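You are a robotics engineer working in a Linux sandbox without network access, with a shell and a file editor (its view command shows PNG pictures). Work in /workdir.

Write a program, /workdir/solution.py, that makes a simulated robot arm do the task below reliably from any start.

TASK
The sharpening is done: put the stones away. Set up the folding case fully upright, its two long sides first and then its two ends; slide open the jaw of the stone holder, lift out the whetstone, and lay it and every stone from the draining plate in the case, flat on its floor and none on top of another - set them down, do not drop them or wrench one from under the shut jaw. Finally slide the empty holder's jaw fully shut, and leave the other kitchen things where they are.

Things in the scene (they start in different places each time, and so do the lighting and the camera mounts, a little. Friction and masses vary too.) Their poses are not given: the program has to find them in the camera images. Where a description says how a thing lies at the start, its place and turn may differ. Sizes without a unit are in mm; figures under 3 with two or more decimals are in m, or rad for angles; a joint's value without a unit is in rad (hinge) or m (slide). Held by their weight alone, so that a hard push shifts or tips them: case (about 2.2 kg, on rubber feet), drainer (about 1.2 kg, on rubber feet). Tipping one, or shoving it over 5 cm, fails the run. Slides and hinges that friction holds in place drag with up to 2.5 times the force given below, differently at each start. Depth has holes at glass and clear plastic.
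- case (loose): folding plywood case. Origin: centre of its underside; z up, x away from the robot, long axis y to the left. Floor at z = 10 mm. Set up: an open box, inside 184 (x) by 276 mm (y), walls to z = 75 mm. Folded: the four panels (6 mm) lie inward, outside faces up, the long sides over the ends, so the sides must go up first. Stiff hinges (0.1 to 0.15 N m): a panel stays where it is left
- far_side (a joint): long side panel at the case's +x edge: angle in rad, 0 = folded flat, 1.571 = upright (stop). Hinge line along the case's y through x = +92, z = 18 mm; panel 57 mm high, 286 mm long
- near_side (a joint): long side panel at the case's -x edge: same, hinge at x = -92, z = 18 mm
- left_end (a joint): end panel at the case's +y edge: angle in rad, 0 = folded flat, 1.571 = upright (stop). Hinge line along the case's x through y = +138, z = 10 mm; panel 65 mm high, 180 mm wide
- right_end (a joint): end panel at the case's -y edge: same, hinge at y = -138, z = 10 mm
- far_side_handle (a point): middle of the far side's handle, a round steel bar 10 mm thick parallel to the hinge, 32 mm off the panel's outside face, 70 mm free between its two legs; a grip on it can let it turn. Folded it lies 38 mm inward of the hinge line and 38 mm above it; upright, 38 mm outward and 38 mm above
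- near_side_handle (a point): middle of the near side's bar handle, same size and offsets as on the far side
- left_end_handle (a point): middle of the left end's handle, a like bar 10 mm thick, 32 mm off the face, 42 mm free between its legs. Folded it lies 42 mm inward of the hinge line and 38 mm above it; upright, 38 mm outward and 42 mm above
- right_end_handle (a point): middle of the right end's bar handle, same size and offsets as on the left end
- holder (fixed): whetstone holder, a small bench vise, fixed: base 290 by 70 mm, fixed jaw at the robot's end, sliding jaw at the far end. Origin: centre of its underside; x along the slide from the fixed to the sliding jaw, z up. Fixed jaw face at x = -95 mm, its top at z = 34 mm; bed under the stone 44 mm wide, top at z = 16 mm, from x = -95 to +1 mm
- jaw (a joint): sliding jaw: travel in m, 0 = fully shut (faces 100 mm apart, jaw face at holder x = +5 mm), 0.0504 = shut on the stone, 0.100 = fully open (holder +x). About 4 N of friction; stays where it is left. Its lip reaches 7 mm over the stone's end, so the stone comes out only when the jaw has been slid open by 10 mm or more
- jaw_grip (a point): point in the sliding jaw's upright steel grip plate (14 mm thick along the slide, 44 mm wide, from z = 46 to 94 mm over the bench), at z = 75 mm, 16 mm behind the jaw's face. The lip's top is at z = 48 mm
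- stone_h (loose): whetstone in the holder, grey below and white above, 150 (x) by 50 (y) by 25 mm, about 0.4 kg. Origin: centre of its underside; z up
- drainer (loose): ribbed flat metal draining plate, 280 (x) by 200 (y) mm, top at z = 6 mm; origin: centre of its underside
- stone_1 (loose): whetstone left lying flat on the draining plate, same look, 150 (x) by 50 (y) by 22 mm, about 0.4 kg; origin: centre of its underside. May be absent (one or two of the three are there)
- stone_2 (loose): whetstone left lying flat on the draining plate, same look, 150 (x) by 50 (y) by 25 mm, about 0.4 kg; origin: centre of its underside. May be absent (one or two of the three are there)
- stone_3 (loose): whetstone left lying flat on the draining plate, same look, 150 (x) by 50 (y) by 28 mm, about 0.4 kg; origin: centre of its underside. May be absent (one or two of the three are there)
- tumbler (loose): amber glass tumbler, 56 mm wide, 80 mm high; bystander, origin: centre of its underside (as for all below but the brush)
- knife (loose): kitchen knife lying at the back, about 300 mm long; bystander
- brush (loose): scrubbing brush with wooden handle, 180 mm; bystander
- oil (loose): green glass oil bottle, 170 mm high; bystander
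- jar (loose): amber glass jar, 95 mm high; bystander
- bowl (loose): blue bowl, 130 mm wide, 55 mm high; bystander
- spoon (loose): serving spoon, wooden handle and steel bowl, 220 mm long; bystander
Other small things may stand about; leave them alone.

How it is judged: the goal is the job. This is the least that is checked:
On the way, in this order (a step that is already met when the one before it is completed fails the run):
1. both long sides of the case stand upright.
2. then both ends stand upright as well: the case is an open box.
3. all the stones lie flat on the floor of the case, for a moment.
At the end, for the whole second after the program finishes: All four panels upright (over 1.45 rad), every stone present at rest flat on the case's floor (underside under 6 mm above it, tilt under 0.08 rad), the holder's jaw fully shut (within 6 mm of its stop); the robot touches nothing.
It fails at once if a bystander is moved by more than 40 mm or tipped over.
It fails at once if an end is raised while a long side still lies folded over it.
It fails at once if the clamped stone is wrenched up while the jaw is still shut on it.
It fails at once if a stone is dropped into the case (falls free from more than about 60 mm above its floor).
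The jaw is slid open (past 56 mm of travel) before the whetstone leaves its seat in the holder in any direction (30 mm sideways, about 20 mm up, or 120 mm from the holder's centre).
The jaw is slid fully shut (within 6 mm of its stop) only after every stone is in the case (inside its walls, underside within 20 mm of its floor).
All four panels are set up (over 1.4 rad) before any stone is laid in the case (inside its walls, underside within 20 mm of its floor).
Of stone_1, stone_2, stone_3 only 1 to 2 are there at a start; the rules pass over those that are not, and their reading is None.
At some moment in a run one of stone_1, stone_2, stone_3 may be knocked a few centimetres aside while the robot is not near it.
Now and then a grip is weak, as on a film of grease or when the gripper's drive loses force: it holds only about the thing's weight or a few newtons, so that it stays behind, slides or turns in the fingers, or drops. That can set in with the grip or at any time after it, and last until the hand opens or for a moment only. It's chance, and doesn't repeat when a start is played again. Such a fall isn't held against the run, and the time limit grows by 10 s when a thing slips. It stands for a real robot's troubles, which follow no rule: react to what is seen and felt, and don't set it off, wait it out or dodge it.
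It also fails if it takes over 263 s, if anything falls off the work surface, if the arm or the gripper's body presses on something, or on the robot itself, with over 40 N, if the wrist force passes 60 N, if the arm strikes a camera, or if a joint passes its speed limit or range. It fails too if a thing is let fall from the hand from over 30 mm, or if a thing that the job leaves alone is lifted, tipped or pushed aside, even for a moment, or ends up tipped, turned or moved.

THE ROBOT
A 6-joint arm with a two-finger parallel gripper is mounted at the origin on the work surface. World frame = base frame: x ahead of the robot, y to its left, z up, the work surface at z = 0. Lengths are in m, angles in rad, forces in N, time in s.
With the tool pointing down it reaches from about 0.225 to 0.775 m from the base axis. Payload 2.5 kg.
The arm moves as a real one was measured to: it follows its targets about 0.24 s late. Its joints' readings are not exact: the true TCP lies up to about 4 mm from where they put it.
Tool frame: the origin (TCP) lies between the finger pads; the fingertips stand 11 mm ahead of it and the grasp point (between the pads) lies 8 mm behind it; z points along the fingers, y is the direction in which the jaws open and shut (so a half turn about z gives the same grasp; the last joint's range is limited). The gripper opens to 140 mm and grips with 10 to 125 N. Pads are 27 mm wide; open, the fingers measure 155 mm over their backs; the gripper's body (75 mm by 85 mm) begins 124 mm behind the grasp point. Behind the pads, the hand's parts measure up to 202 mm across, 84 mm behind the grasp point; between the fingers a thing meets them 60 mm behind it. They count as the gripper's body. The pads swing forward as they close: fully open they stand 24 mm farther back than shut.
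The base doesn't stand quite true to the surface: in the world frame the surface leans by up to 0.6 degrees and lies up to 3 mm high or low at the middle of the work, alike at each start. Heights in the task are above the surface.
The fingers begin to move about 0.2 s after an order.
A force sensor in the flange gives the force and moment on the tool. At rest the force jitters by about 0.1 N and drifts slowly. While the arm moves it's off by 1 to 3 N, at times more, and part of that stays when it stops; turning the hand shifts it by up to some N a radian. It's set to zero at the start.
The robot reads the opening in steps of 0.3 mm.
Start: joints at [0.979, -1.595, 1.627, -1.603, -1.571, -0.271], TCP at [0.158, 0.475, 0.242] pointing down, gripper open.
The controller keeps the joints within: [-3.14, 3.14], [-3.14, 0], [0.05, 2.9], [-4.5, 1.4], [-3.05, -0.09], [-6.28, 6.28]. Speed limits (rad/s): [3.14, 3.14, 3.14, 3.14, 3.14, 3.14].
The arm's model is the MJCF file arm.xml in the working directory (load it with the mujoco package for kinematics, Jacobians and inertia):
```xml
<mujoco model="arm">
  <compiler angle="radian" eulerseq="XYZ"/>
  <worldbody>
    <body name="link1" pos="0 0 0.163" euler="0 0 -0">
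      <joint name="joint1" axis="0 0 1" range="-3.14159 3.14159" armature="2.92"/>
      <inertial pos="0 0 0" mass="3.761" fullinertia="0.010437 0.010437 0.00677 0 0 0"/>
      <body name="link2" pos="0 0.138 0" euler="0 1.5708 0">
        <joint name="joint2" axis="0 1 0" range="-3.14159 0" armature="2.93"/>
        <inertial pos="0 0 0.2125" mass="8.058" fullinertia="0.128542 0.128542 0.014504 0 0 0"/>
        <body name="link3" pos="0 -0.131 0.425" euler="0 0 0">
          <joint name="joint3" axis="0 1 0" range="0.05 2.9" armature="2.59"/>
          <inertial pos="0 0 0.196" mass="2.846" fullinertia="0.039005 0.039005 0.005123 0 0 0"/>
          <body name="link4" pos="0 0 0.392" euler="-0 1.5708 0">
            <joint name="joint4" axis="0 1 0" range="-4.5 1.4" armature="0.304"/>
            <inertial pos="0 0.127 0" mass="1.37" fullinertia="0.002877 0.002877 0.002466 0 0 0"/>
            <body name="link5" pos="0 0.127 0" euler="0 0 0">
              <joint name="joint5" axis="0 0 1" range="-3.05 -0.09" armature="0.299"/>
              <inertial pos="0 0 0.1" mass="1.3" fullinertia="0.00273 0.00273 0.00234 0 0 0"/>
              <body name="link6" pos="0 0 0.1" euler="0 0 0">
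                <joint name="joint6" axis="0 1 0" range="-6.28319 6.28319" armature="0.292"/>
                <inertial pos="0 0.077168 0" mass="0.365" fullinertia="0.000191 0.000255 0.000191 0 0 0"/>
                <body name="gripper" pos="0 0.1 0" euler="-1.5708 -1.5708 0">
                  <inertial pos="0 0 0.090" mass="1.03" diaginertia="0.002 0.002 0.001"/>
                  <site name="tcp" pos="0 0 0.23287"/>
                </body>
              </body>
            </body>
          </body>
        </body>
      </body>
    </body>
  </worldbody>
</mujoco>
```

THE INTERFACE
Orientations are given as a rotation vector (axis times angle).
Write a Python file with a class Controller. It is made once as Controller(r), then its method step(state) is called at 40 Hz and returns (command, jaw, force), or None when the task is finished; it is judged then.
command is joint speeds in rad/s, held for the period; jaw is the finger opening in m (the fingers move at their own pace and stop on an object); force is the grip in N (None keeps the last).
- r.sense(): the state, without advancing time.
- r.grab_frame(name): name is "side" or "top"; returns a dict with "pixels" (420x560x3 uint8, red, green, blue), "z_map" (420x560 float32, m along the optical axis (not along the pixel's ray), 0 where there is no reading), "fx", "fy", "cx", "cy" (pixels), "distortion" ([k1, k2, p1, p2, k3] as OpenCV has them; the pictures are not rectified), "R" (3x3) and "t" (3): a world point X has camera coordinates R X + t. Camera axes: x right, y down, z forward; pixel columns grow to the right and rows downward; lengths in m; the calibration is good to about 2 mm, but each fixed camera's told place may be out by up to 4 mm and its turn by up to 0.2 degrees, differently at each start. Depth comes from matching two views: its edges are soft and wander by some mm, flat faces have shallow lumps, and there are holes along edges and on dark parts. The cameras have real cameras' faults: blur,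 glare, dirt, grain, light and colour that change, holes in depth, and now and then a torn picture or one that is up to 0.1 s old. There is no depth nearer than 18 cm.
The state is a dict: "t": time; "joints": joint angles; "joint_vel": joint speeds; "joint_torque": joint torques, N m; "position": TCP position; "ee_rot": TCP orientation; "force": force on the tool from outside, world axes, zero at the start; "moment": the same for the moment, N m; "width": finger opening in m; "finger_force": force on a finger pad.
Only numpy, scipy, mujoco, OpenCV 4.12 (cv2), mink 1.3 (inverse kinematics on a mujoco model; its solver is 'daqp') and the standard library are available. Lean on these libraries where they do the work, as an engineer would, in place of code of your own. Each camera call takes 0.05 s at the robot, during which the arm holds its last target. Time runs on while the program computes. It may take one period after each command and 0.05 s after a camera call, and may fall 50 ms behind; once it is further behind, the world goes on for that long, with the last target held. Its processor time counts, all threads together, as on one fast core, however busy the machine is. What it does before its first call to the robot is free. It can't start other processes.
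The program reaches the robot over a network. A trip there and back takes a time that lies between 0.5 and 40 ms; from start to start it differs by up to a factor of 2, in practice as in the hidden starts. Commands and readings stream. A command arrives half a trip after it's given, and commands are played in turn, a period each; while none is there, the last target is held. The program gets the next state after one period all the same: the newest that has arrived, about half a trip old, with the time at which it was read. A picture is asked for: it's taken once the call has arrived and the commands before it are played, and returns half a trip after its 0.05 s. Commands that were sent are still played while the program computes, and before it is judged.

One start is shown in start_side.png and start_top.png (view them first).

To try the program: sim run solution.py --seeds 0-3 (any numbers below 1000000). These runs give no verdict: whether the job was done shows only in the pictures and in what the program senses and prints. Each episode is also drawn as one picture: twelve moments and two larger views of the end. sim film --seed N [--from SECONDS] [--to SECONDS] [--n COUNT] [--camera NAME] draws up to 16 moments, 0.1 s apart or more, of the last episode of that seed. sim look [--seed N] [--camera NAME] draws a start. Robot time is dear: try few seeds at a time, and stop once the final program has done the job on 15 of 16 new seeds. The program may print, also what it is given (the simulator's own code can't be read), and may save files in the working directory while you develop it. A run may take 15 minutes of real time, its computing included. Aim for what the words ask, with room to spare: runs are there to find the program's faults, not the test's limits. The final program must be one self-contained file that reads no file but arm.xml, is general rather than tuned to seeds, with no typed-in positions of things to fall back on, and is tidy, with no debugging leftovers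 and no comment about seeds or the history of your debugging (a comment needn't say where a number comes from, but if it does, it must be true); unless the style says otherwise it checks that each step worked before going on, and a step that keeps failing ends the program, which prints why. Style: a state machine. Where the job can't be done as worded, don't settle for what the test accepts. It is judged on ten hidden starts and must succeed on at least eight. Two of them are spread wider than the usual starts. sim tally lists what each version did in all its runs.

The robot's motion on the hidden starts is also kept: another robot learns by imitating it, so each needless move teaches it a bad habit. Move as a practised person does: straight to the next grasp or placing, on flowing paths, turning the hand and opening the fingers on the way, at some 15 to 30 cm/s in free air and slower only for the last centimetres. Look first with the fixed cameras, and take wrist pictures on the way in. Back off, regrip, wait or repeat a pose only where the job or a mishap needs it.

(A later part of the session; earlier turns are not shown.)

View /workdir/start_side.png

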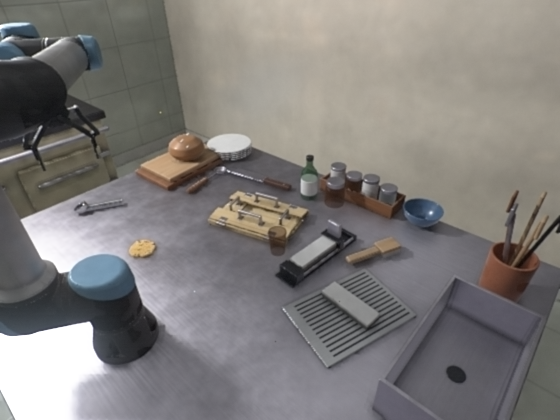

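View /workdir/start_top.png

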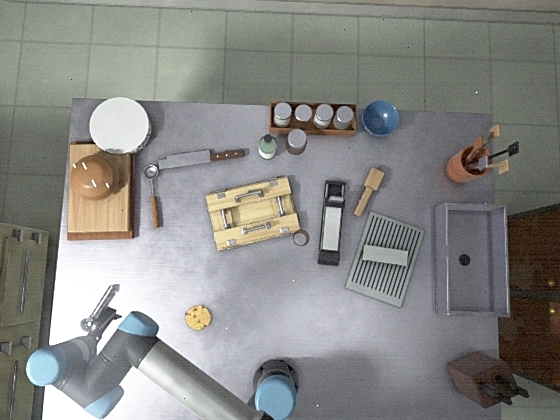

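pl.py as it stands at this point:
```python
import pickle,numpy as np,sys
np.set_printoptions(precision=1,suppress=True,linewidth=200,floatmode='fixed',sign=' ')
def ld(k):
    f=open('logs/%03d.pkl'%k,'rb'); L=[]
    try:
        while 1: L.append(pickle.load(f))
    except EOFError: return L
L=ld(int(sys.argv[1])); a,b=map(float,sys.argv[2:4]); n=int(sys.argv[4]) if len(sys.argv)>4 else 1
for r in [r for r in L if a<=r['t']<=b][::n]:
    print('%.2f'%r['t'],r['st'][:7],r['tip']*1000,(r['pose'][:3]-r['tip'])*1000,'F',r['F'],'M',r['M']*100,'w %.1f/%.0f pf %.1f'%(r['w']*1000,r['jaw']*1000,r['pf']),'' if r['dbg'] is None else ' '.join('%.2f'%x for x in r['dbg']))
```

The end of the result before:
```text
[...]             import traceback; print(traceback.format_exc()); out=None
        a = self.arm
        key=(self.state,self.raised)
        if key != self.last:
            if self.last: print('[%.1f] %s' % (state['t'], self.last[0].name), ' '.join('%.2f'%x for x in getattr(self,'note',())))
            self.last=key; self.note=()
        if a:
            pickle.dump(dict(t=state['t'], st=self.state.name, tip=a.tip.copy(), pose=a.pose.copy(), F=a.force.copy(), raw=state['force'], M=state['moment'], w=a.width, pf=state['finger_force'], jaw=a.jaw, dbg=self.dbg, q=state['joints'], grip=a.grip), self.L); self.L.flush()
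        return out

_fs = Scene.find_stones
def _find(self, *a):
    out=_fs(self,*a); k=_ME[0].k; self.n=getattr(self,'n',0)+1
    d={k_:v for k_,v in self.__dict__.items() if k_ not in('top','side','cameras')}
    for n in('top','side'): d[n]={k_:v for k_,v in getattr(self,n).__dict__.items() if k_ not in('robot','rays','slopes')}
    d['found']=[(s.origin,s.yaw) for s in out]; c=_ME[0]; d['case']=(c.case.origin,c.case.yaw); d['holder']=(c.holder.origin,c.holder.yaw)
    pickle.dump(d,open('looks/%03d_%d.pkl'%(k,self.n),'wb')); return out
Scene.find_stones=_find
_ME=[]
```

```bash
cd /workdir && cat off.py; ls logs | tail -40 | tr '\n' ' '; python pl.py 26 0 9 4 | cut -c1-150
```

```text
from lk import *
from util import load
import glob,os
np.set_printoptions(precision=3,suppress=True,linewidth=190)
class R:
    def __init__(s,k): s.f=load(k); s.i=0
    def grab_frame(s,n): s.i+=1; return s.f[n][s.i%6]
def cands(self,ig):
    rise = self.heights - self.ground; out=[]; got=[]
    risen = self.heights * np.clip(rise / 0.012, 0.0, 1.0)
    risen *= STONE_THICK / np.maximum(cv2.dilate(risen, np.ones((7, 7), np.uint8)), STONE_THICK)
    for guess, misfit in find_relief(risen, STONE_RELIEF, np.radians(np.arange(-90, 90, 10)), 12):
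        face=guess.point(STONE_FACE); r=np.median(sample(rise,face))
        if misfit>.75 or r<.014 or ig(guess.origin) or any(s.covers(guess.origin,STONE_HALF) for s in got): continue
        guess.origin[2] = np.median(sample(self.heights, face))
        stone, support = self.top.fit_edges(STONE_EDGES, guess, swing=0.14)
        c=np.median(self.top.colours(stone.point(STONE_FACE)), 0) + 5
        sc=support-.5*misfit-max(np.ptp(c)/c.mean()-.1,0)
        if sc>.45: got.append(stone)
        if sc>.25: out.append('[%.2f m%.2f s%.2f t%.2f z%.0f]'%(sc,misfit,support,np.ptp(c)/c.mean(),stone.origin[2]*1000))
    return ' '.join(out)
for k in range(24):
    sc=Scene(R(k)); c=sc.find(CASE_RELIEF,CASE_EDGES); h=sc.find(HOLDER_RELIEF,HOLDER_EDGES)
    print(k,'%.3f'%sc.top.fair_edge,cands(sc,lambda p:c.covers(p,CASE_HALF_INSIDE+.02) or h.covers(p,HOLDER_HALF)))
for n in '002_2 002_3 004_2 004_3 007_2 007_3 008_3 009_2 009_3 009_5 010_2 011_2 011_3 012_1 012_2 012_3'.split():
    sc=scene(n)
    s1=scene(n[:3]+'_1')
    if n[-1]!='1': s1.learn_ground(s1.case,s1.holder,[Thing(*f) for f in s1.found]); sc.ground=s1.ground
    print(n,'%.3f'%sc.top.fair_edge,cands(sc,lambda p:n[-1]=='1' and (sc.case.covers(p,CASE_HALF_INSIDE+.02) or sc.holder.covers(p,HOLDER_HALF))))
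000.pkl 001.pkl 002.pkl 003.pkl 004.pkl 005.pkl 006.pkl 007.pkl 008.pkl 009.pkl 010.pkl 011.pkl 012.pkl 013.pkl 014.pkl 015.pkl 016.pkl 017.pkl 018.pkl 019.pkl 020.pkl 021.pkl 022.pkl 023.pkl 024.pkl 025.pkl 026.pkl 027.pkl 028.pkl 0.00 SURVEY [ 158.2  476.9  225.6] [ 0.0  0.0  0.0] F [ 0.1  0.3  0.1] M [ 0.1 -0.4  0.7] w 139.9/140 pf 0.0 
1.36 RAISE_P [ 158.2  476.9  225.5] [ 0.7 -0.5 -0.2] F [-0.2  0.3  0.0] M [ 1.1 -0.8  0.9] w 139.9/44 pf 0.0 
1.46 RAISE_P [ 158.5  476.8  225.4] [ 5.7 -4.0 -2.1] F [ 0.1  0.4 -0.0] M [ 3.3  7.0 -0.0] w 139.9/44 pf 0.0 
1.56 RAISE_P [ 161.6  474.6  224.3] [13.9 -9.7 -5.3] F [-0.6  0.3  0.2] M [  6.0  11.2   0.2] w 128.0/44 pf 0.0 
1.66 RAISE_P [ 170.3  468.6  221.0] [ 22.6 -15.8  -8.6] F [ 0.2 -0.0  0.5] M [  7.3  12.2   0.5] w 103.2/44 pf 0.0 
1.76 RAISE_P [ 185.2  458.3  215.4] [ 28.7 -20.1 -11.0] F [-0.7  0.2 -0.4] M [  6.3  11.9   0.2] w 78.1/44 pf 0.0 
1.86 RAISE_P [ 205.0  444.5  207.7] [ 30.1 -21.0 -11.4] F [ 1.0 -1.4 -0.5] M [-0.4  3.8  0.7] w 53.0/44 pf 0.0 
1.96 RAISE_P [ 226.4  429.5  199.6] [ 29.9 -20.9 -11.3] F [-0.4  0.1 -0.2] M [-3.2 -0.9 -1.6] w 43.9/44 pf 0.0 
2.06 RAISE_P [ 247.8  414.5  191.4] [ 29.7 -20.6 -11.2] F [ 1.4  0.4  0.5] M [-1.7  1.8 -0.2] w 43.9/44 pf 0.0 
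2.16 RAISE_P [ 269.1  399.7  183.4] [ 29.6 -20.5 -11.3] F [-0.1  0.4  0.3] M [-2.8  1.3  0.4] w 43.9/44 pf 0.0 
2.26 RAISE_P [ 290.4  384.8  175.3] [ 29.5 -20.5 -11.2] F [-0.2 -0.3 -0.6] M [-1.6  2.4  1.2] w 43.9/44 pf 0.0 
2.36 RAISE_P [ 311.6  370.0  167.1] [ 29.5 -20.4 -11.2] F [ 0.1 -0.6 -0.0] M [-1.4  3.6 -0.2] w 43.9/44 pf 0.0 
2.46 RAISE_P [ 332.8  355.2  159.1] [ 29.5 -20.4 -11.2] F [ 0.0  0.2  0.8] M [-3.2  1.8  0.6] w 43.9/44 pf 0.0 
2.56 RAISE_P [ 354.0  340.5  151.1] [ 29.5 -20.4 -11.2] F [-0.6  0.2 -0.6] M [-3.6  2.5  0.7] w 43.9/44 pf 0.0 
2.66 RAISE_P [ 375.3  325.7  143.0] [ 29.3 -20.3 -12.0] F [-1.3  0.5  0.4] M [-2.9  3.0 -0.8] w 43.9/44 pf 0.0 
2.76 RAISE_P [ 396.4  311.0  134.5] [ 28.3 -19.6 -14.9] F [ 0.4  0.6  0.9] M [-3.2  0.6  0.5] w 43.9/44 pf 0.0 
2.86 RAISE_P [ 417.1  296.7  124.4] [ 23.0 -16.0 -19.1] F [ 0.8 -0.1 -0.7] M [-5.4 -0.9  0.1] w 43.9/44 pf 0.0 
2.96 RAISE_P [ 434.8  284.2  111.1] [ 11.1  -7.6 -21.0] F [-0.6  0.1 -0.3] M [-14.4 -12.4   0.3] w 43.9/44 pf 0.0 
3.06 RAISE_P [ 444.9  277.1   96.2] [  1.3  -0.7 -22.4] F [ 0.2 -1.0  0.2] M [-14.1 -13.8   0.0] w 43.9/44 pf 0.0 
3.16 RAISE_P [ 447.0  275.7   80.2] [ -0.8   0.8 -17.3] F [-0.1 -0.2  0.2] M [-4.7 -2.6 -0.1] w 43.9/44 pf 0.0 
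3.26 RAISE_P [ 446.6  275.9   66.4] [-0.4  0.6 -9.9] F [-0.6 -0.2 -2.2] M [-1.6  2.9  0.3] w 43.9/44 pf 0.0 
3.36 RAISE_P [ 446.3  276.2   58.4] [-0.1  0.3 -7.9] F [-0.5  1.3 -0.5] M [-1.6  4.0 -0.0] w 43.9/44 pf 0.0 
3.46 RAISE_P [ 446.2  276.3   52.4] [-0.1  0.2 -7.8] F [-0.7  0.7 -0.4] M [-2.8  2.7  0.4] w 43.9/44 pf 0.0 
3.56 RAISE_P [ 446.2  276.4   46.7] [-0.0  0.1 -5.5] F [-0.5  0.9 -0.2] M [-1.5  3.0 -0.3] w 43.9/44 pf 0.0 
3.66 RAISE_P [ 446.1  276.5   42.0] [ 0.1  0.0 -1.0] F [-0.2  0.1 -0.1] M [-2.6  2.3 -0.2] w 43.9/41 pf 0.0 
3.76 RAISE_P [ 446.0  276.5   40.5] [ 0.1  0.0  0.4] F [-0.4 -0.2  0.2] M [-2.4  2.0  0.2] w 43.9/35 pf 0.0 
3.86 RAISE_P [ 446.1  276.5   40.6] [ 0.0  0.0  0.4] F [-0.4  0.1  0.4] M [-2.0  4.1  0.5] w 43.3/29 pf 0.0 
3.96 RAISE_P [ 446.2  276.5   40.7] [-0.0 -0.0  0.2] F [-0.5 -0.4 -0.1] M [-2.2  1.5  0.2] w 37.6/23 pf 0.0 
4.06 RAISE_P [ 446.1  276.5   40.8] [ 0.0 -0.0  0.1] F [-0.3 -0.3 -0.1] M [-2.5  2.5  0.2] w 31.6/17 pf 0.0 
4.16 RAISE_P [ 446.2  276.5   40.8] [ 0.0  0.0  0.1] F [-0.3 -0.3  0.1] M [-2.0  2.8  0.0] w 25.6/11 pf 0.0 
4.26 RAISE_P [ 446.2  276.5   40.9] [ 0.0 -0.0  0.0] F [-0.5  0.0  0.5] M [-1.4  2.8 -1.3] w 19.7/5 pf 0.0 
4.36 RAISE_P [ 446.2  276.5   40.9] [ 1.2  0.4  0.0] F [ 4.0  1.3 -0.6] M [  44.9 -161.5    2.8] w 13.7/0 pf 2.7 
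4.46 RAISE_P [ 447.5  276.8   41.5] [ 0.0  0.0 -0.6] F [ 2.8  0.5  3.0] M [ 18.4 -89.9  14.2] w 9.1/0 pf 10.7 
4.56 RAISE_P [ 446.0  276.4   41.3] [-1.0 -0.2  0.4] F [ 0.2 -0.8  3.8] M [ -5.2 -18.3  15.8] w 9.1/0 pf 10.7 
4.66 RAISE_P [ 445.7  276.3   41.5] [-3.5 -1.0  2.9] F [ 4.2  0.9 -2.4] M [  36.2 -129.6   14.7] w 9.1/0 pf 10.3 
4.76 RAISE_P [ 444.0  275.8   43.3] [-7.0 -2.0  5.1] F [ 5.7  2.0 -2.3] M [  49.6 -172.4   13.8] w 9.1/0 pf 10.3 
4.86 RAISE_P [ 440.0  274.6   46.8] [-10.1  -2.9   5.7] F [ 6.1  1.8 -1.2] M [  55.2 -202.4   12.4] w 9.1/0 pf 10.3 
4.96 RAISE_P [ 434.0  272.8   51.3] [-11.5  -3.3   4.3] F [ 7.6  1.8  1.3] M [  57.2 -229.0   10.5] w 9.1/0 pf 10.4 
5.06 RAISE_P [ 426.9  270.7   55.1] [-12.1  -3.4   2.3] F [ 6.8  1.2  3.0] M [  53.4 -246.9   12.4] w 9.1/0 pf 10.5 
5.16 RAISE_P [ 419.5  268.5   57.8] [-12.5  -3.5   0.4] F [ 7.5  0.9  6.4] M [  49.9 -253.3   10.9] w 9.1/0 pf 10.6 
5.26 RAISE_P [ 411.5  266.2   59.0] [-12.3  -3.5  -2.1] F [ 5.4  1.7  5.0] M [  45.2 -202.6   13.2] w 9.1/0 pf 10.4 
5.36 RAISE_P [ 403.4  263.9   58.4] [-11.7  -3.4  -4.0] F [ 5.8  1.3  4.5] M [  43.2 -173.6   13.7] w 9.1/0 pf 10.3 
5.46 RAISE_P [ 395.7  261.6   56.4] [-9.6 -2.8 -4.8] F [ 4.9  0.3  4.4] M [  43.3 -158.9   13.7] w 9.1/0 pf 10.3 
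5.56 RAISE_P [ 389.0  259.7   53.4] [-6.6 -1.9 -4.3] F [ 4.2  1.1  3.8] M [  37.1 -142.6   14.3] w 9.1/0 pf 10.4 
5.66 RAISE_P [ 384.3  258.3   50.6] [-4.5 -1.3 -3.4] F [ 3.4  0.8  3.6] M [  32.8 -123.9   14.2] w 9.1/0 pf 10.4 
5.76 RAISE_P [ 381.3  257.4   48.5] [-3.1 -0.9 -2.6] F [ 3.8  0.9  4.2] M [  29.4 -119.6   13.6] w 9.1/0 pf 10.5 
5.86 RAISE_P [ 379.4  256.9   46.9] [-2.3 -0.7 -2.1] F [ 3.4  1.0  2.9] M [  33.9 -130.8   13.4] w 9.1/0 pf 10.5 
5.96 RAISE_P [ 378.1  256.5   45.7] [-2.1 -0.6 -1.9] F [ 3.0  0.6  3.6] M [  31.0 -114.1   15.0] w 9.1/0 pf 10.5 
6.06 RAISE_P [ 377.0  256.2   44.6] [-2.1 -0.6 -1.9] F [ 2.7  0.7  3.9] M [  25.4 -102.5   14.4] w 9.1/0 pf 10.6 
6.16 RAISE_P [ 375.9  255.9   43.6] [-2.1 -0.6 -2.0] F [ 2.9  0.6  3.7] M [  27.3 -108.2   15.1] w 9.1/0 pf 10.6 
6.26 RAISE_P [ 374.9  255.6   42.5] [-2.1 -0.6 -2.0] F [ 3.2  0.3  3.8] M [  28.1 -114.3   13.2] w 9.1/0 pf 10.6 
6.36 RAISE_P [ 373.9  255.3   41.4] [-2.1 -0.6 -2.1] F [ 3.1  0.9  3.4] M [  29.7 -121.7   14.2] w 9.1/0 pf 10.6 
6.46 RAISE_P [ 373.4  255.1   40.6] [ 0.0  0.0  0.1] F [  4.7   0.3  12.7] M [  35.1 -137.7   14.4] w 9.1/28 pf 11.3 
6.56 RAISE_P [ 373.6  255.1   40.9] [-0.2 -0.1 -0.1] F [ 1.6  0.3  4.3] M [  8.4 -39.6  14.2] w 9.1/28 pf 10.6 
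6.66 RAISE_P [ 373.7  255.1   40.9] [-0.3 -0.1 -0.2] F [ 0.2 -0.6  3.0] M [ -3.5 -19.9  16.1] w 9.1/28 pf 10.6 
6.76 RAISE_P [ 373.5  255.1   40.7] [-0.0  0.0  0.1] F [-0.2 -0.0 -0.3] M [-1.5  3.8  0.9] w 26.5/28 pf 0.0 
6.86 RAISE_P [ 373.4  255.1   40.7] [ 0.0 -0.0  3.4] F [-0.3 -0.2  0.0] M [-2.4  3.0 -1.0] w 27.9/28 pf 0.0 
6.96 RAISE_P [ 373.3  255.0   42.2] [  0.2   0.1  12.9] F [ 0.0 -0.0 -0.6] M [-2.6  2.2 -0.6] w 27.9/28 pf 0.0 
7.06 RAISE_P [ 373.1  255.0   49.7] [  0.3   0.1  23.9] F [ 0.1 -0.4  0.3] M [-3.4  3.6 -1.4] w 27.9/28 pf 0.0 
7.16 RAISE_P [ 373.2  255.0   65.2] [  2.9   0.9  26.7] F [ 0.5 -0.9 -0.5] M [-1.9  3.4 -0.9] w 27.9/34 pf 0.0 
7.26 RAISE_P [ 374.7  255.5   84.4] [ 14.4   4.2  20.5] F [-0.1  0.2  1.0] M [-7.1 17.0 -0.2] w 27.9/34 pf 0.0 
7.36 RAISE_P [ 383.0  258.0  100.2] [ 29.5   8.6  12.7] F [ 0.3  0.5 -0.2] M [-8.9 26.5  0.5] w 28.8/34 pf 0.0 
7.46 RAISE_P [ 402.2  263.7  110.9] [ 37.0  10.7   4.8] F [-0.5 -0.4  1.3] M [-4.2 16.0  0.5] w 33.9/34 pf 0.0 
7.56 RAISE_P [ 428.0  271.2  115.9] [ 38.1  11.1   0.1] F [-0.6  0.0  0.6] M [-2.1  3.6 -1.1] w 33.9/34 pf 0.0 
7.66 RAISE_P [ 455.1  279.1  116.7] [37.8 11.1 -1.2] F [ 0.8 -0.3 -0.3] M [-3.3  3.5 -0.8] w 33.9/34 pf 0.0 
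7.76 RAISE_P [ 482.2  287.1  116.2] [37.2 10.9 -3.5] F [-0.3 -0.3  0.1] M [-1.8  1.8 -0.8] w 33.9/34 pf 0.0 
7.86 RAISE_P [ 509.2  295.0  114.4] [31.8  9.3 -8.5] F [-0.2 -0.9  0.6] M [ 0.1 -1.9 -0.9] w 33.9/34 pf 0.0 
7.96 RAISE_P [ 533.5  302.1  109.1] [ 18.2   5.4 -14.3] F [ 0.6 -0.5 -0.2] M [  4.4 -13.7  -1.8] w 33.9/34 pf 0.0 
8.06 RAISE_P [ 549.0  306.6   99.5] [  4.0   1.3 -20.1] F [ 0.6 -0.7 -0.6] M [  5.1 -21.5  -0.6] w 33.9/34 pf 0.0 
8.16 RAISE_P [ 553.9  308.1   85.8] [ -0.9  -0.2 -19.9] F [-0.3 -0.4 -0.2] M [-1.0 -6.1  0.1] w 33.9/34 pf 0.0 
8.26 RAISE_P [ 553.8  308.1   70.8] [ -0.8  -0.2 -12.1] F [-1.5 -0.3 -0.8] M [-3.2  1.9  0.2] w 33.9/34 pf 0.0 
8.36 RAISE_P [ 553.3  307.9   60.8] [-0.3 -0.1 -8.1] F [-1.1  0.4 -0.4] M [-3.2  1.9 -0.1] w 33.9/34 pf 0.0 
8.46 RAISE_P [ 553.2  307.9   54.5] [-0.2 -0.0 -7.9] F [-1.5 -0.1  0.9] M [-1.4  3.5 -0.1] w 33.9/34 pf 0.0 
8.56 RAISE_P [ 553.1  307.9   48.7] [-0.1 -0.0 -6.9] F [-0.9  0.9  0.1] M [-3.1  2.1 -0.1] w 33.9/34 pf 0.0 
8.66 RAISE_P [ 553.0  307.9   43.2] [ 0.0  0.0 -2.3] F [ 0.1  0.0 -0.1] M [-2.6  3.6 -0.0] w 33.9/32 pf 0.0 
8.76 RAISE_P [ 552.8  307.8   40.6] [ 0.2  0.0  0.3] F [-0.1 -0.1  0.2] M [-1.8  4.1 -0.1] w 33.9/24 pf 0.0 
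8.86 RAISE_P [ 552.9  307.9   40.5] [ 0.1  0.0  0.4] F [ 0.0  0.2  0.2] M [-1.9  2.5 -0.9] w 33.9/16 pf 0.0 
8.96 RAISE_P [ 553.0  307.9   40.6] [ 0.0  0.0  0.3] F [-0.1 -0.3 -0.4] M [-3.0  3.0 -0.1] w 27.4/8 pf 0.0
```

```bash
cd /workdir && cat lk.py; ls looks | grep -e 026 -e 027 -e 028; cat > po.py <<'E'
import pickle,numpy as np,sys,math
def ld(k):
    f=open('logs/%03d.pkl'%k,'rb'); L=[]
    try:
        while 1: L.append(pickle.load(f))
    except EOFError: return L
for k in map(int,sys.argv[1:]):
    L=ld(k); out=[]; i=1
    while i<len(L)-1:
        a,b=L[i-1],L[i]
        if 0.001<a['jaw']-b['jaw']<0.0025:
            j=i
            while j<len(L)-1 and L[j]['jaw']>0 : j+=1
            th=.05 if 'PICK' in b['st'] else .012
            while j<len(L)-1 and L[j]['st']==b['st'] and L[j]['w']>th+.003: j+=1
            j=min(j+3,len(L)-1)
            y=b['pose'][3]; ax=np.array([math.cos(y),math.sin(y),0])
            d=(L[j]['tip']-b['pose'][:3])@ax
            out.append('%s@(%.2f,%.2f) [%.1f %.1f]'%(b['st'][:4],*b['tip'][:2],*(d*ax[:2]*1000)))
            i=j
        i+=1
    print(k,' '.join(out))
E
python po.py 20 21 22 23 24 25 26 27 28
```

```text
import pickle,sys,cv2,numpy as np
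from util import hcol
from solution import *
def scene(name):
    d=pickle.load(open('looks/%s.pkl'%name,'rb')); sc=Scene.__new__(Scene); sc.__dict__.update(d)
    for n in('top','side'):
        c=Camera.__new__(Camera); c.__dict__.update(d[n]); soft=cv2.GaussianBlur(np.log(c.image+12),(0,0),.7)
        c.slopes=[cv2.Sobel(soft,cv2.CV_32F,*o,scale=1/8) for o in((1,0),(0,1))]
        px=np.dstack(np.meshgrid(np.arange(560),np.arange(420))).astype(np.float32)
        c.rays=np.dstack([cv2.undistortPoints(px.reshape(-1,1,2),c.K,c.distortion).reshape(420,560,2),np.ones((420,560),np.float32)])
        c.fair_edge=0.5*np.percentile(np.linalg.norm(np.hypot(*c.slopes)[::3, ::3], axis=-1), 93)
        setattr(sc,n,c)
    sc.cameras=[sc.top,sc.side]; sc.heights=sc.map_heights(); sc.case=Thing(*d['case']); sc.holder=Thing(*d['holder']); return sc
if __name__=='__main__':
  rows=[]
  for name in sys.argv[1:]:
    sc=scene(name); ims=[]
    for c,sl in((sc.top,np.s_[140:320,160:440]),(sc.side,np.s_[160:340,150:430])):
        im=cv2.resize(np.clip(c.image*120/c.image[sl].mean(),0,255)[...,::-1].astype(np.uint8),None,fx=2,fy=2,interpolation=cv2.INTER_CUBIC)
        for o,y in sc.found:
            for p in c.project(Thing(o,y).point([[a*.075,b*.025,0] for a in(1,-1) for b in(1,-1)])): cv2.circle(im,tuple(int(v) for v in p*2+1),2,(0,0,255),-1)
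        ims.append(im[sl[0].start*2:sl[0].stop*2,sl[1].start*2:sl[1].stop*2])
    ims.append(cv2.resize(hcol(sc.heights-sc.ground)[::-1,::-1],None,fx=2,fy=2))
    rows.append(np.hstack(ims))
  cv2.imwrite('m.png',np.vstack(rows))
026_1.pkl
026_2.pkl
027_1.pkl
027_2.pkl
027_3.pkl
028_1.pkl
028_2.pkl
028_3.pkl
m026_1.pk
m027_1.pk
m027_2.pk
m028_1.pk
m028_2.pk
20 RAIS@(0.36,0.29) [-1.3 -0.2] RAIS@(0.48,0.30) [0.3 0.0] RAIS@(0.41,0.39) [0.1 -0.8] RAIS@(0.43,0.20) [0.0 -0.1] OPEN@(0.68,0.00) [-0.9 0.1] PICK@(0.58,0.01) [-0.0 -0.1] PICK@(0.52,-0.23) [-1.3 -1.1] SHUT@(0.70,0.00) [0.5 -0.0]
21 RAIS@(0.37,0.28) [0.3 0.1] RAIS@(0.48,0.31) [-0.2 -0.1] RAIS@(0.39,0.39) [0.4 -1.0] RAIS@(0.46,0.21) [-0.0 0.0] OPEN@(0.62,-0.04) [0.8 -0.0] SHUT@(0.65,-0.04) [0.6 -0.0]
22 RAIS@(0.36,0.29) [-1.9 -0.3] RAIS@(0.48,0.30) [0.3 0.0] RAIS@(0.41,0.39) [0.2 -1.3] RAIS@(0.43,0.20) [0.0 -0.2] OPEN@(0.68,0.00) [-0.2 0.0] SHUT@(0.70,0.00) [0.5 -0.0]
23 RAIS@(0.41,0.26) [0.8 0.2] RAIS@(0.39,0.26) [-0.4 -0.1] RAIS@(0.52,0.29) [-1.1 -0.3] RAIS@(0.58,0.31) [1.1 0.3] RAIS@(0.44,0.37) [-0.3 1.0] RAIS@(0.43,0.43) [0.0 -0.0] RAIS@(0.49,0.18) [0.1 -0.3] RAIS@(0.51,0.11) [0.7 -2.5] OPEN@(0.68,-0.01) [-0.9 0.0] OPEN@(0.69,-0.01) [0.8 -0.0] SHUT@(0.70,-0.01) [0.8 -0.0] SHUT@(0.65,-0.01) [1.1 -0.0]
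24 RAIS@(0.39,0.28) [-2.0 -0.3] RAIS@(0.50,0.30) [-0.2 -0.0] RAIS@(0.43,0.39) [0.5 -3.1] RAIS@(0.46,0.20) [0.0 -0.1] OPEN@(0.61,-0.12) [-0.6 0.1] SHUT@(0.64,-0.12) [-0.2 0.0]
25 RAIS@(0.54,0.18) [-4.5 -1.4] RAIS@(0.65,0.21) [0.3 0.1] RAIS@(0.57,0.29) [0.8 -2.6] RAIS@(0.62,0.10) [0.1 -0.3] OPEN@(0.51,-0.20) [-0.6 0.1] SHUT@(0.53,-0.20) [-0.4 0.1]
26 RAIS@(0.45,0.28) [1.1 0.3] RAIS@(0.55,0.31) [-0.3 -0.1] RAIS@(0.47,0.38) [-2.4 8.2] RAIS@(0.53,0.20) [-0.0 0.1] OPEN@(0.59,0.00) [0.8 -0.1] PICK@(0.50,0.02) [-1.5 -8.6] PICK@(0.58,-0.36) [2.5 -6.1] SHUT@(0.62,-0.00) [-0.2 0.0]
27 RAIS@(0.37,0.26) [2.9 0.9] RAIS@(0.47,0.29) [-0.8 -0.2] RAIS@(0.39,0.37) [-0.5 1.7] RAIS@(0.45,0.19) [-0.0 0.1] OPEN@(0.59,-0.03) [-0.6 0.1] PICK@(0.50,-0.02) [0.1 1.0] PICK@(0.37,-0.30) [0.0 -0.0] PICK@(0.55,-0.35) [0.1 0.0] SHUT@(0.62,-0.03) [-0.2 0.0]
28 RAIS@(0.54,0.14) [0.7 0.2] RAIS@(0.65,0.16) [0.6 0.1] RAIS@(0.57,0.24) [0.8 -3.4] RAIS@(0.61,0.06) [0.0 -0.1] OPEN@(0.67,-0.15) [-0.4 0.0] PICK@(0.58,-0.15) [-0.1 -1.6] PICK@(0.44,-0.36) [-0.7 -0.8] SHUT@(0.70,-0.15) [-0.3 0.0]
```

```bash
cd /workdir && cat > po2.py <<'E'
import pickle,numpy as np,sys,math,mujoco
from po_ld import ld
m=mujoco.MjModel.from_xml_path('arm.xml'); D=mujoco.MjData(m)
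def fk(q): D.qpos[:]=q; mujoco.mj_kinematics(m,D); return D.site_xpos[0].copy()
for k in range(29):
    L=ld(k)
    if len(L)<100: continue
    d=np.array([fk(r['q'])-r['tip'] for r in L]); j=np.diff(d,axis=0); j[np.linalg.norm(j,axis=1)<2e-4]=0
    c=np.vstack([np.zeros(3),np.cumsum(j,0)])
    out=[]; i=1; seen=set()
    while i<len(L)-1:
        a,b=L[i-1],L[i]
        if 0.001<a['jaw']-b['jaw']<0.0025:
            jj=i
            th=.05 if 'PICK' in b['st'] else .014 if 'JAW' in b['st'] else .01
            while jj<len(L)-1 and L[jj]['w']>th+.002: jj+=1
            jj=min(jj+3,len(L)-1)
            y=b['pose'][3]; ax=np.array([math.cos(y),math.sin(y),0]); ax*=np.sign(ax[np.argmax(abs(ax))])
            r=(L[jj]['tip']+c[jj]-b['pose'][:3]-c[i])@ax
            out.append('%s%s %+.1f(%+.1f)'%(b['st'][0],'xy'[np.argmax(abs(ax))],r*1000,(r+c[i]@ax)*1000))
            i=jj
            while i<len(L)-1 and L[i]['jaw']<=L[i-1]['jaw']: i+=1
        i+=1
    print(k,'corr %.1f %.1f |'%tuple(c[-1,:2]*1000),' '.join(out))
E
sed -n 1,7p po.py | sed '$d' > po_ld.py; python po2.py
```

```bash
cd /workdir && cat > cs.py <<'E'
from lk import *
sc=scene('026_1'); 
H=np.clip(sc.heights,-.01,.1)
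(g,mf),=find_relief(H,CASE_RELIEF,np.radians(np.arange(-90,90,6)),1); f,s=sc.top.fit_edges(CASE_EDGES,g)
print(g,mf,f,s, sc.top.centre)
im=cv2.resize(np.clip(sc.top.image*1.1,0,255)[...,::-1].astype(np.uint8),None,fx=6,fy=6,interpolation=cv2.INTER_CUBIC)
P=sc.top.project(f.point(CASE_EDGES[0]))*6+2.5
for p in P: cv2.circle(im,tuple(int(v) for v in p),1,(0,0,255),-1)
a,b=P.min(0).astype(int)-70,P.max(0).astype(int)+70
cv2.imwrite('m.png',im[max(a[1],0):b[1],max(a[0],0):b[0]])
E
python cs.py
```

View /workdir/m.png

```text
0 corr 0.4 0.5 | Rx -4.6(-4.1) Rx +1.1(+1.6) Ry +0.3(+0.6) Ry -0.1(+0.2) Ox -0.1(+0.2) Py +0.7(+1.2) Px -1.2(-1.0) Px -0.2(-0.1) Sx -0.1(+0.2)
1 corr -1.8 -2.5 | Rx -2.1(-2.1) Rx +1.6(+0.6) Ry -1.6(-1.6) Ry -0.1(-2.2) Ox +0.6(-1.0) Py -0.7(-3.5) Py -0.0(-2.8) Sx +0.7(-0.8)
2 corr -2.5 -0.7 | Rx -3.7(-3.7) Rx +0.6(-1.0) Ry +0.2(+0.2) Ry -0.1(-0.1) Ox -0.4(-2.7) Py +0.4(-0.6) Py +0.3(-0.8) Px -0.6(-2.2) Px -0.5(-2.3) Sx +0.4(-1.9)
3 corr 3.6 -3.2 | Rx -0.8(-0.8) Rx +1.1(+4.4) Ry -3.5(-3.5) Ry -0.3(-4.2) Ox +0.5(+4.4) Py -1.0(-3.9) Py -0.3(-5.2) Sx +0.8(+4.6)
4 corr -5.6 -3.9 | Rx -6.0(-6.0) Rx +1.2(-4.1) Ry -1.3(-1.3) Ry -0.0(-1.5) Ox -0.6(-6.0) Py +1.9(-2.3) Px -0.7(-2.4) Py +0.1(+1.0) Sx +0.8(-4.6)
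5 corr -3.2 -2.5 | Rx -2.8(-2.8) Rx +0.5(-3.1) Ry -1.0(-1.0) Ry -0.1(-2.0) Ox +0.7(-1.9) Py +1.2(-1.9) Px +0.2(-0.3) Sx +0.8(-1.8)
6 corr 0.9 -0.1 | Rx -0.6(-0.6) Rx +0.3(+1.2) Ry -1.6(-1.6) Ry -0.4(-0.7) Ox +1.1(+2.0) Py -0.3(-0.3) Py -0.2(-0.2) Py -0.2(-0.2) Px +0.5(+1.3) Px +0.8(+1.6) Sx +0.6(+1.5)
7 corr -1.1 -2.6 | Rx -1.5(-1.5) Rx +0.7(-1.0) Ry -1.5(-1.5) Ry +0.1(-2.2) Ox -0.4(-1.1) Py +1.0(-1.7) Px -0.2(-0.4) Px -0.0(-1.2)
8 corr 0.7 -1.8 | Rx +0.4(+0.4) Rx -0.1(-0.1) Ry -1.4(-1.4) Ry -0.4(-2.2) Ox -0.7(+0.0) Py +1.6(-0.1) Py +0.1(-1.6) Py +0.2(-1.5) Sx +0.8(+1.6)
9 corr 0.0 -3.2 | Rx -0.7(-0.7) Rx +0.3(-0.2) Ry -2.1(-2.1) Ry +0.0(-3.2) Ox -0.3(-0.2) Py +0.8(-2.5) Px +0.2(-1.8) Py +0.2(-2.5) Px +0.5(+1.3) Py -0.2(-3.3) Sx +0.8(+0.9)
10 corr 0.6 1.7 | Rx -0.3(-0.3) Rx -0.9(-0.3) Ry +1.1(+1.1) Ry -0.1(+1.4) Ox -0.3(+0.1) Py +0.9(+2.7) Px +0.0(-0.1)
11 corr -1.8 -2.8 | Rx -2.9(-2.9) Rx +0.4(-2.0) Ry -1.4(-1.4) Ry -0.1(-2.2) Ox -0.5(-2.2) Py -0.3(-3.2) Py -0.6(-3.9)
12 corr 3.3 -1.5 | Rx +3.5(+3.5) Rx -0.7(+2.0) Ry -1.2(-1.2) Ry -0.3(-2.3) Ox -0.6(+3.0) Py +0.9(-0.1) Px -0.2(+3.3)
13 corr 2.8 -1.8 | Rx +0.4(+0.4) Rx -0.0(+1.9) Ry -1.6(-1.6) Ry -0.1(-2.4) Ox -0.8(+2.3) Py +1.5(+0.3) Py -0.1(-0.2) Sx +1.0(+4.1)
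14 corr 0.8 -2.3 | Rx +0.6(+0.6) Rx +0.4(+0.4) Ry -1.1(-1.1) Ry -0.0(-1.7) Ox -0.3(+0.6) Py -0.3(-2.5) Px +0.0(+1.8) Sx +0.7(+1.6)
15 corr -0.5 -2.8 | Rx +1.4(+1.4) Rx +0.5(-0.6) Ry -2.4(-2.4) Ry -0.1(-2.9) Ox +0.7(+0.6) Py +0.3(-2.6) Px +0.0(-1.5) Sx +0.4(+0.3)
16 corr 0.2 -1.6 | Rx +0.4(+0.4) Rx -0.8(-1.3) Ry -1.3(-1.3) Ry -0.1(-1.8) Ox -0.1(+0.4) Py -0.8(-2.4) Px +0.1(-0.9) Sx +0.4(+0.9)
17 corr -1.6 0.6 | Rx -1.7(-1.7) Rx +0.3(-1.1) Ry +0.7(+0.7) Ry -0.1(+0.7) Ox -0.4(-2.0) Py +1.2(+1.7) Py +0.0(+1.1) Sx +0.7(-0.9)
18 corr 4.5 0.9 | Rx +0.3(+0.3) Rx -0.2(+2.3) Ry -0.9(-0.9) Ry -0.1(-0.1) Ox -0.5(+3.9) Py -0.4(+0.6) Px -1.4(+2.9) Sx +0.6(+5.0)
19 corr -1.1 -3.5 | Rx -2.2(-2.2) Rx +0.5(-1.0) Ry -3.4(-3.4) Ry -0.2(-3.5) Ox -0.3(-1.1) Py +0.5(-3.1) Py -0.1(-3.6) Py -0.0(-3.5) Sx +0.6(-0.1)
20 corr 0.5 -3.5 | Rx -1.6(-1.6) Rx +0.3(-1.8) Ry -0.9(-0.9) Ry -0.1(-0.6) Ox -0.9(-0.1) Py -0.1(-3.6) Px -1.2(-3.1) Sx +0.5(+1.3)
21 corr 1.0 -1.8 | Rx +0.3(+0.3) Rx -0.2(+0.1) Ry -1.2(-1.2) Ry -0.0(-2.0) Ox +0.8(+1.9) Sx +0.6(+1.7)
22 corr -2.9 -3.3 | Rx -2.1(-2.1) Rx +0.3(-3.0) Ry -1.5(-1.5) Ry -0.1(-3.0) Ox -0.2(-2.8) Sx +0.5(-2.1)
23 corr 0.3 2.3 | Rx +0.9(+0.9) Rx -0.6(+0.4) Rx -1.1(-0.2) Rx +1.2(+2.1) Ry +1.1(+1.1) Ry -0.1(+2.1) Ry -0.3(+1.8) Ry -2.7(-0.6) Ox -0.9(-0.6) Ox +0.8(+1.1) Sx +0.8(+1.1) Sx +1.1(+1.4)
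24 corr -2.7 -5.3 | Rx -2.2(-2.2) Rx -0.3(-3.8) Ry -3.2(-3.2) Ry -0.1(-4.9) Ox -0.6(-2.4) Sx -0.2(-2.0)
25 corr -5.1 -5.2 | Rx -4.9(-4.9) Rx +0.4(-6.0) Ry -2.9(-2.9) Ry -0.3(-3.8) Ox -0.6(-4.6) Sx -0.4(-4.4)
26 corr -1.3 11.0 | Rx +1.5(+1.5) Rx -0.2(+1.6) Ry +8.7(+8.7) Ry +0.0(+11.0) Ox +0.8(-2.4) Py -8.7(+2.0) Py -6.5(+4.2) Sx -0.2(-3.4)
27 corr 2.7 4.2 | Rx +3.0(+3.0) Rx -0.8(+3.0) Ry +1.8(+1.8) Ry +0.2(+3.4) Ox -0.6(+1.6) Py +0.9(+5.4) Px +0.0(-1.0) Px +0.1(+3.6) Sx -0.2(+2.0)
28 corr 1.9 -4.5 | Rx +0.8(+0.8) Rx +0.7(+1.5) Ry -3.6(-3.6) Ry -0.0(-4.9) Ox -0.4(+1.7) Py -1.5(-6.0) Py -0.4(-2.3) Sx -0.3(+1.8)
```

```text
Thing(origin=array([0.5  , 0.305, 0.   ]), yaw=np.float64(0.3141592653589793)) 0.15804571 Thing(origin=array([0.501 , 0.2926, 0.    ]), yaw=np.float64(0.28582593202564593)) 0.3976595 [0.33830355 0.02186028 1.57829483]
```

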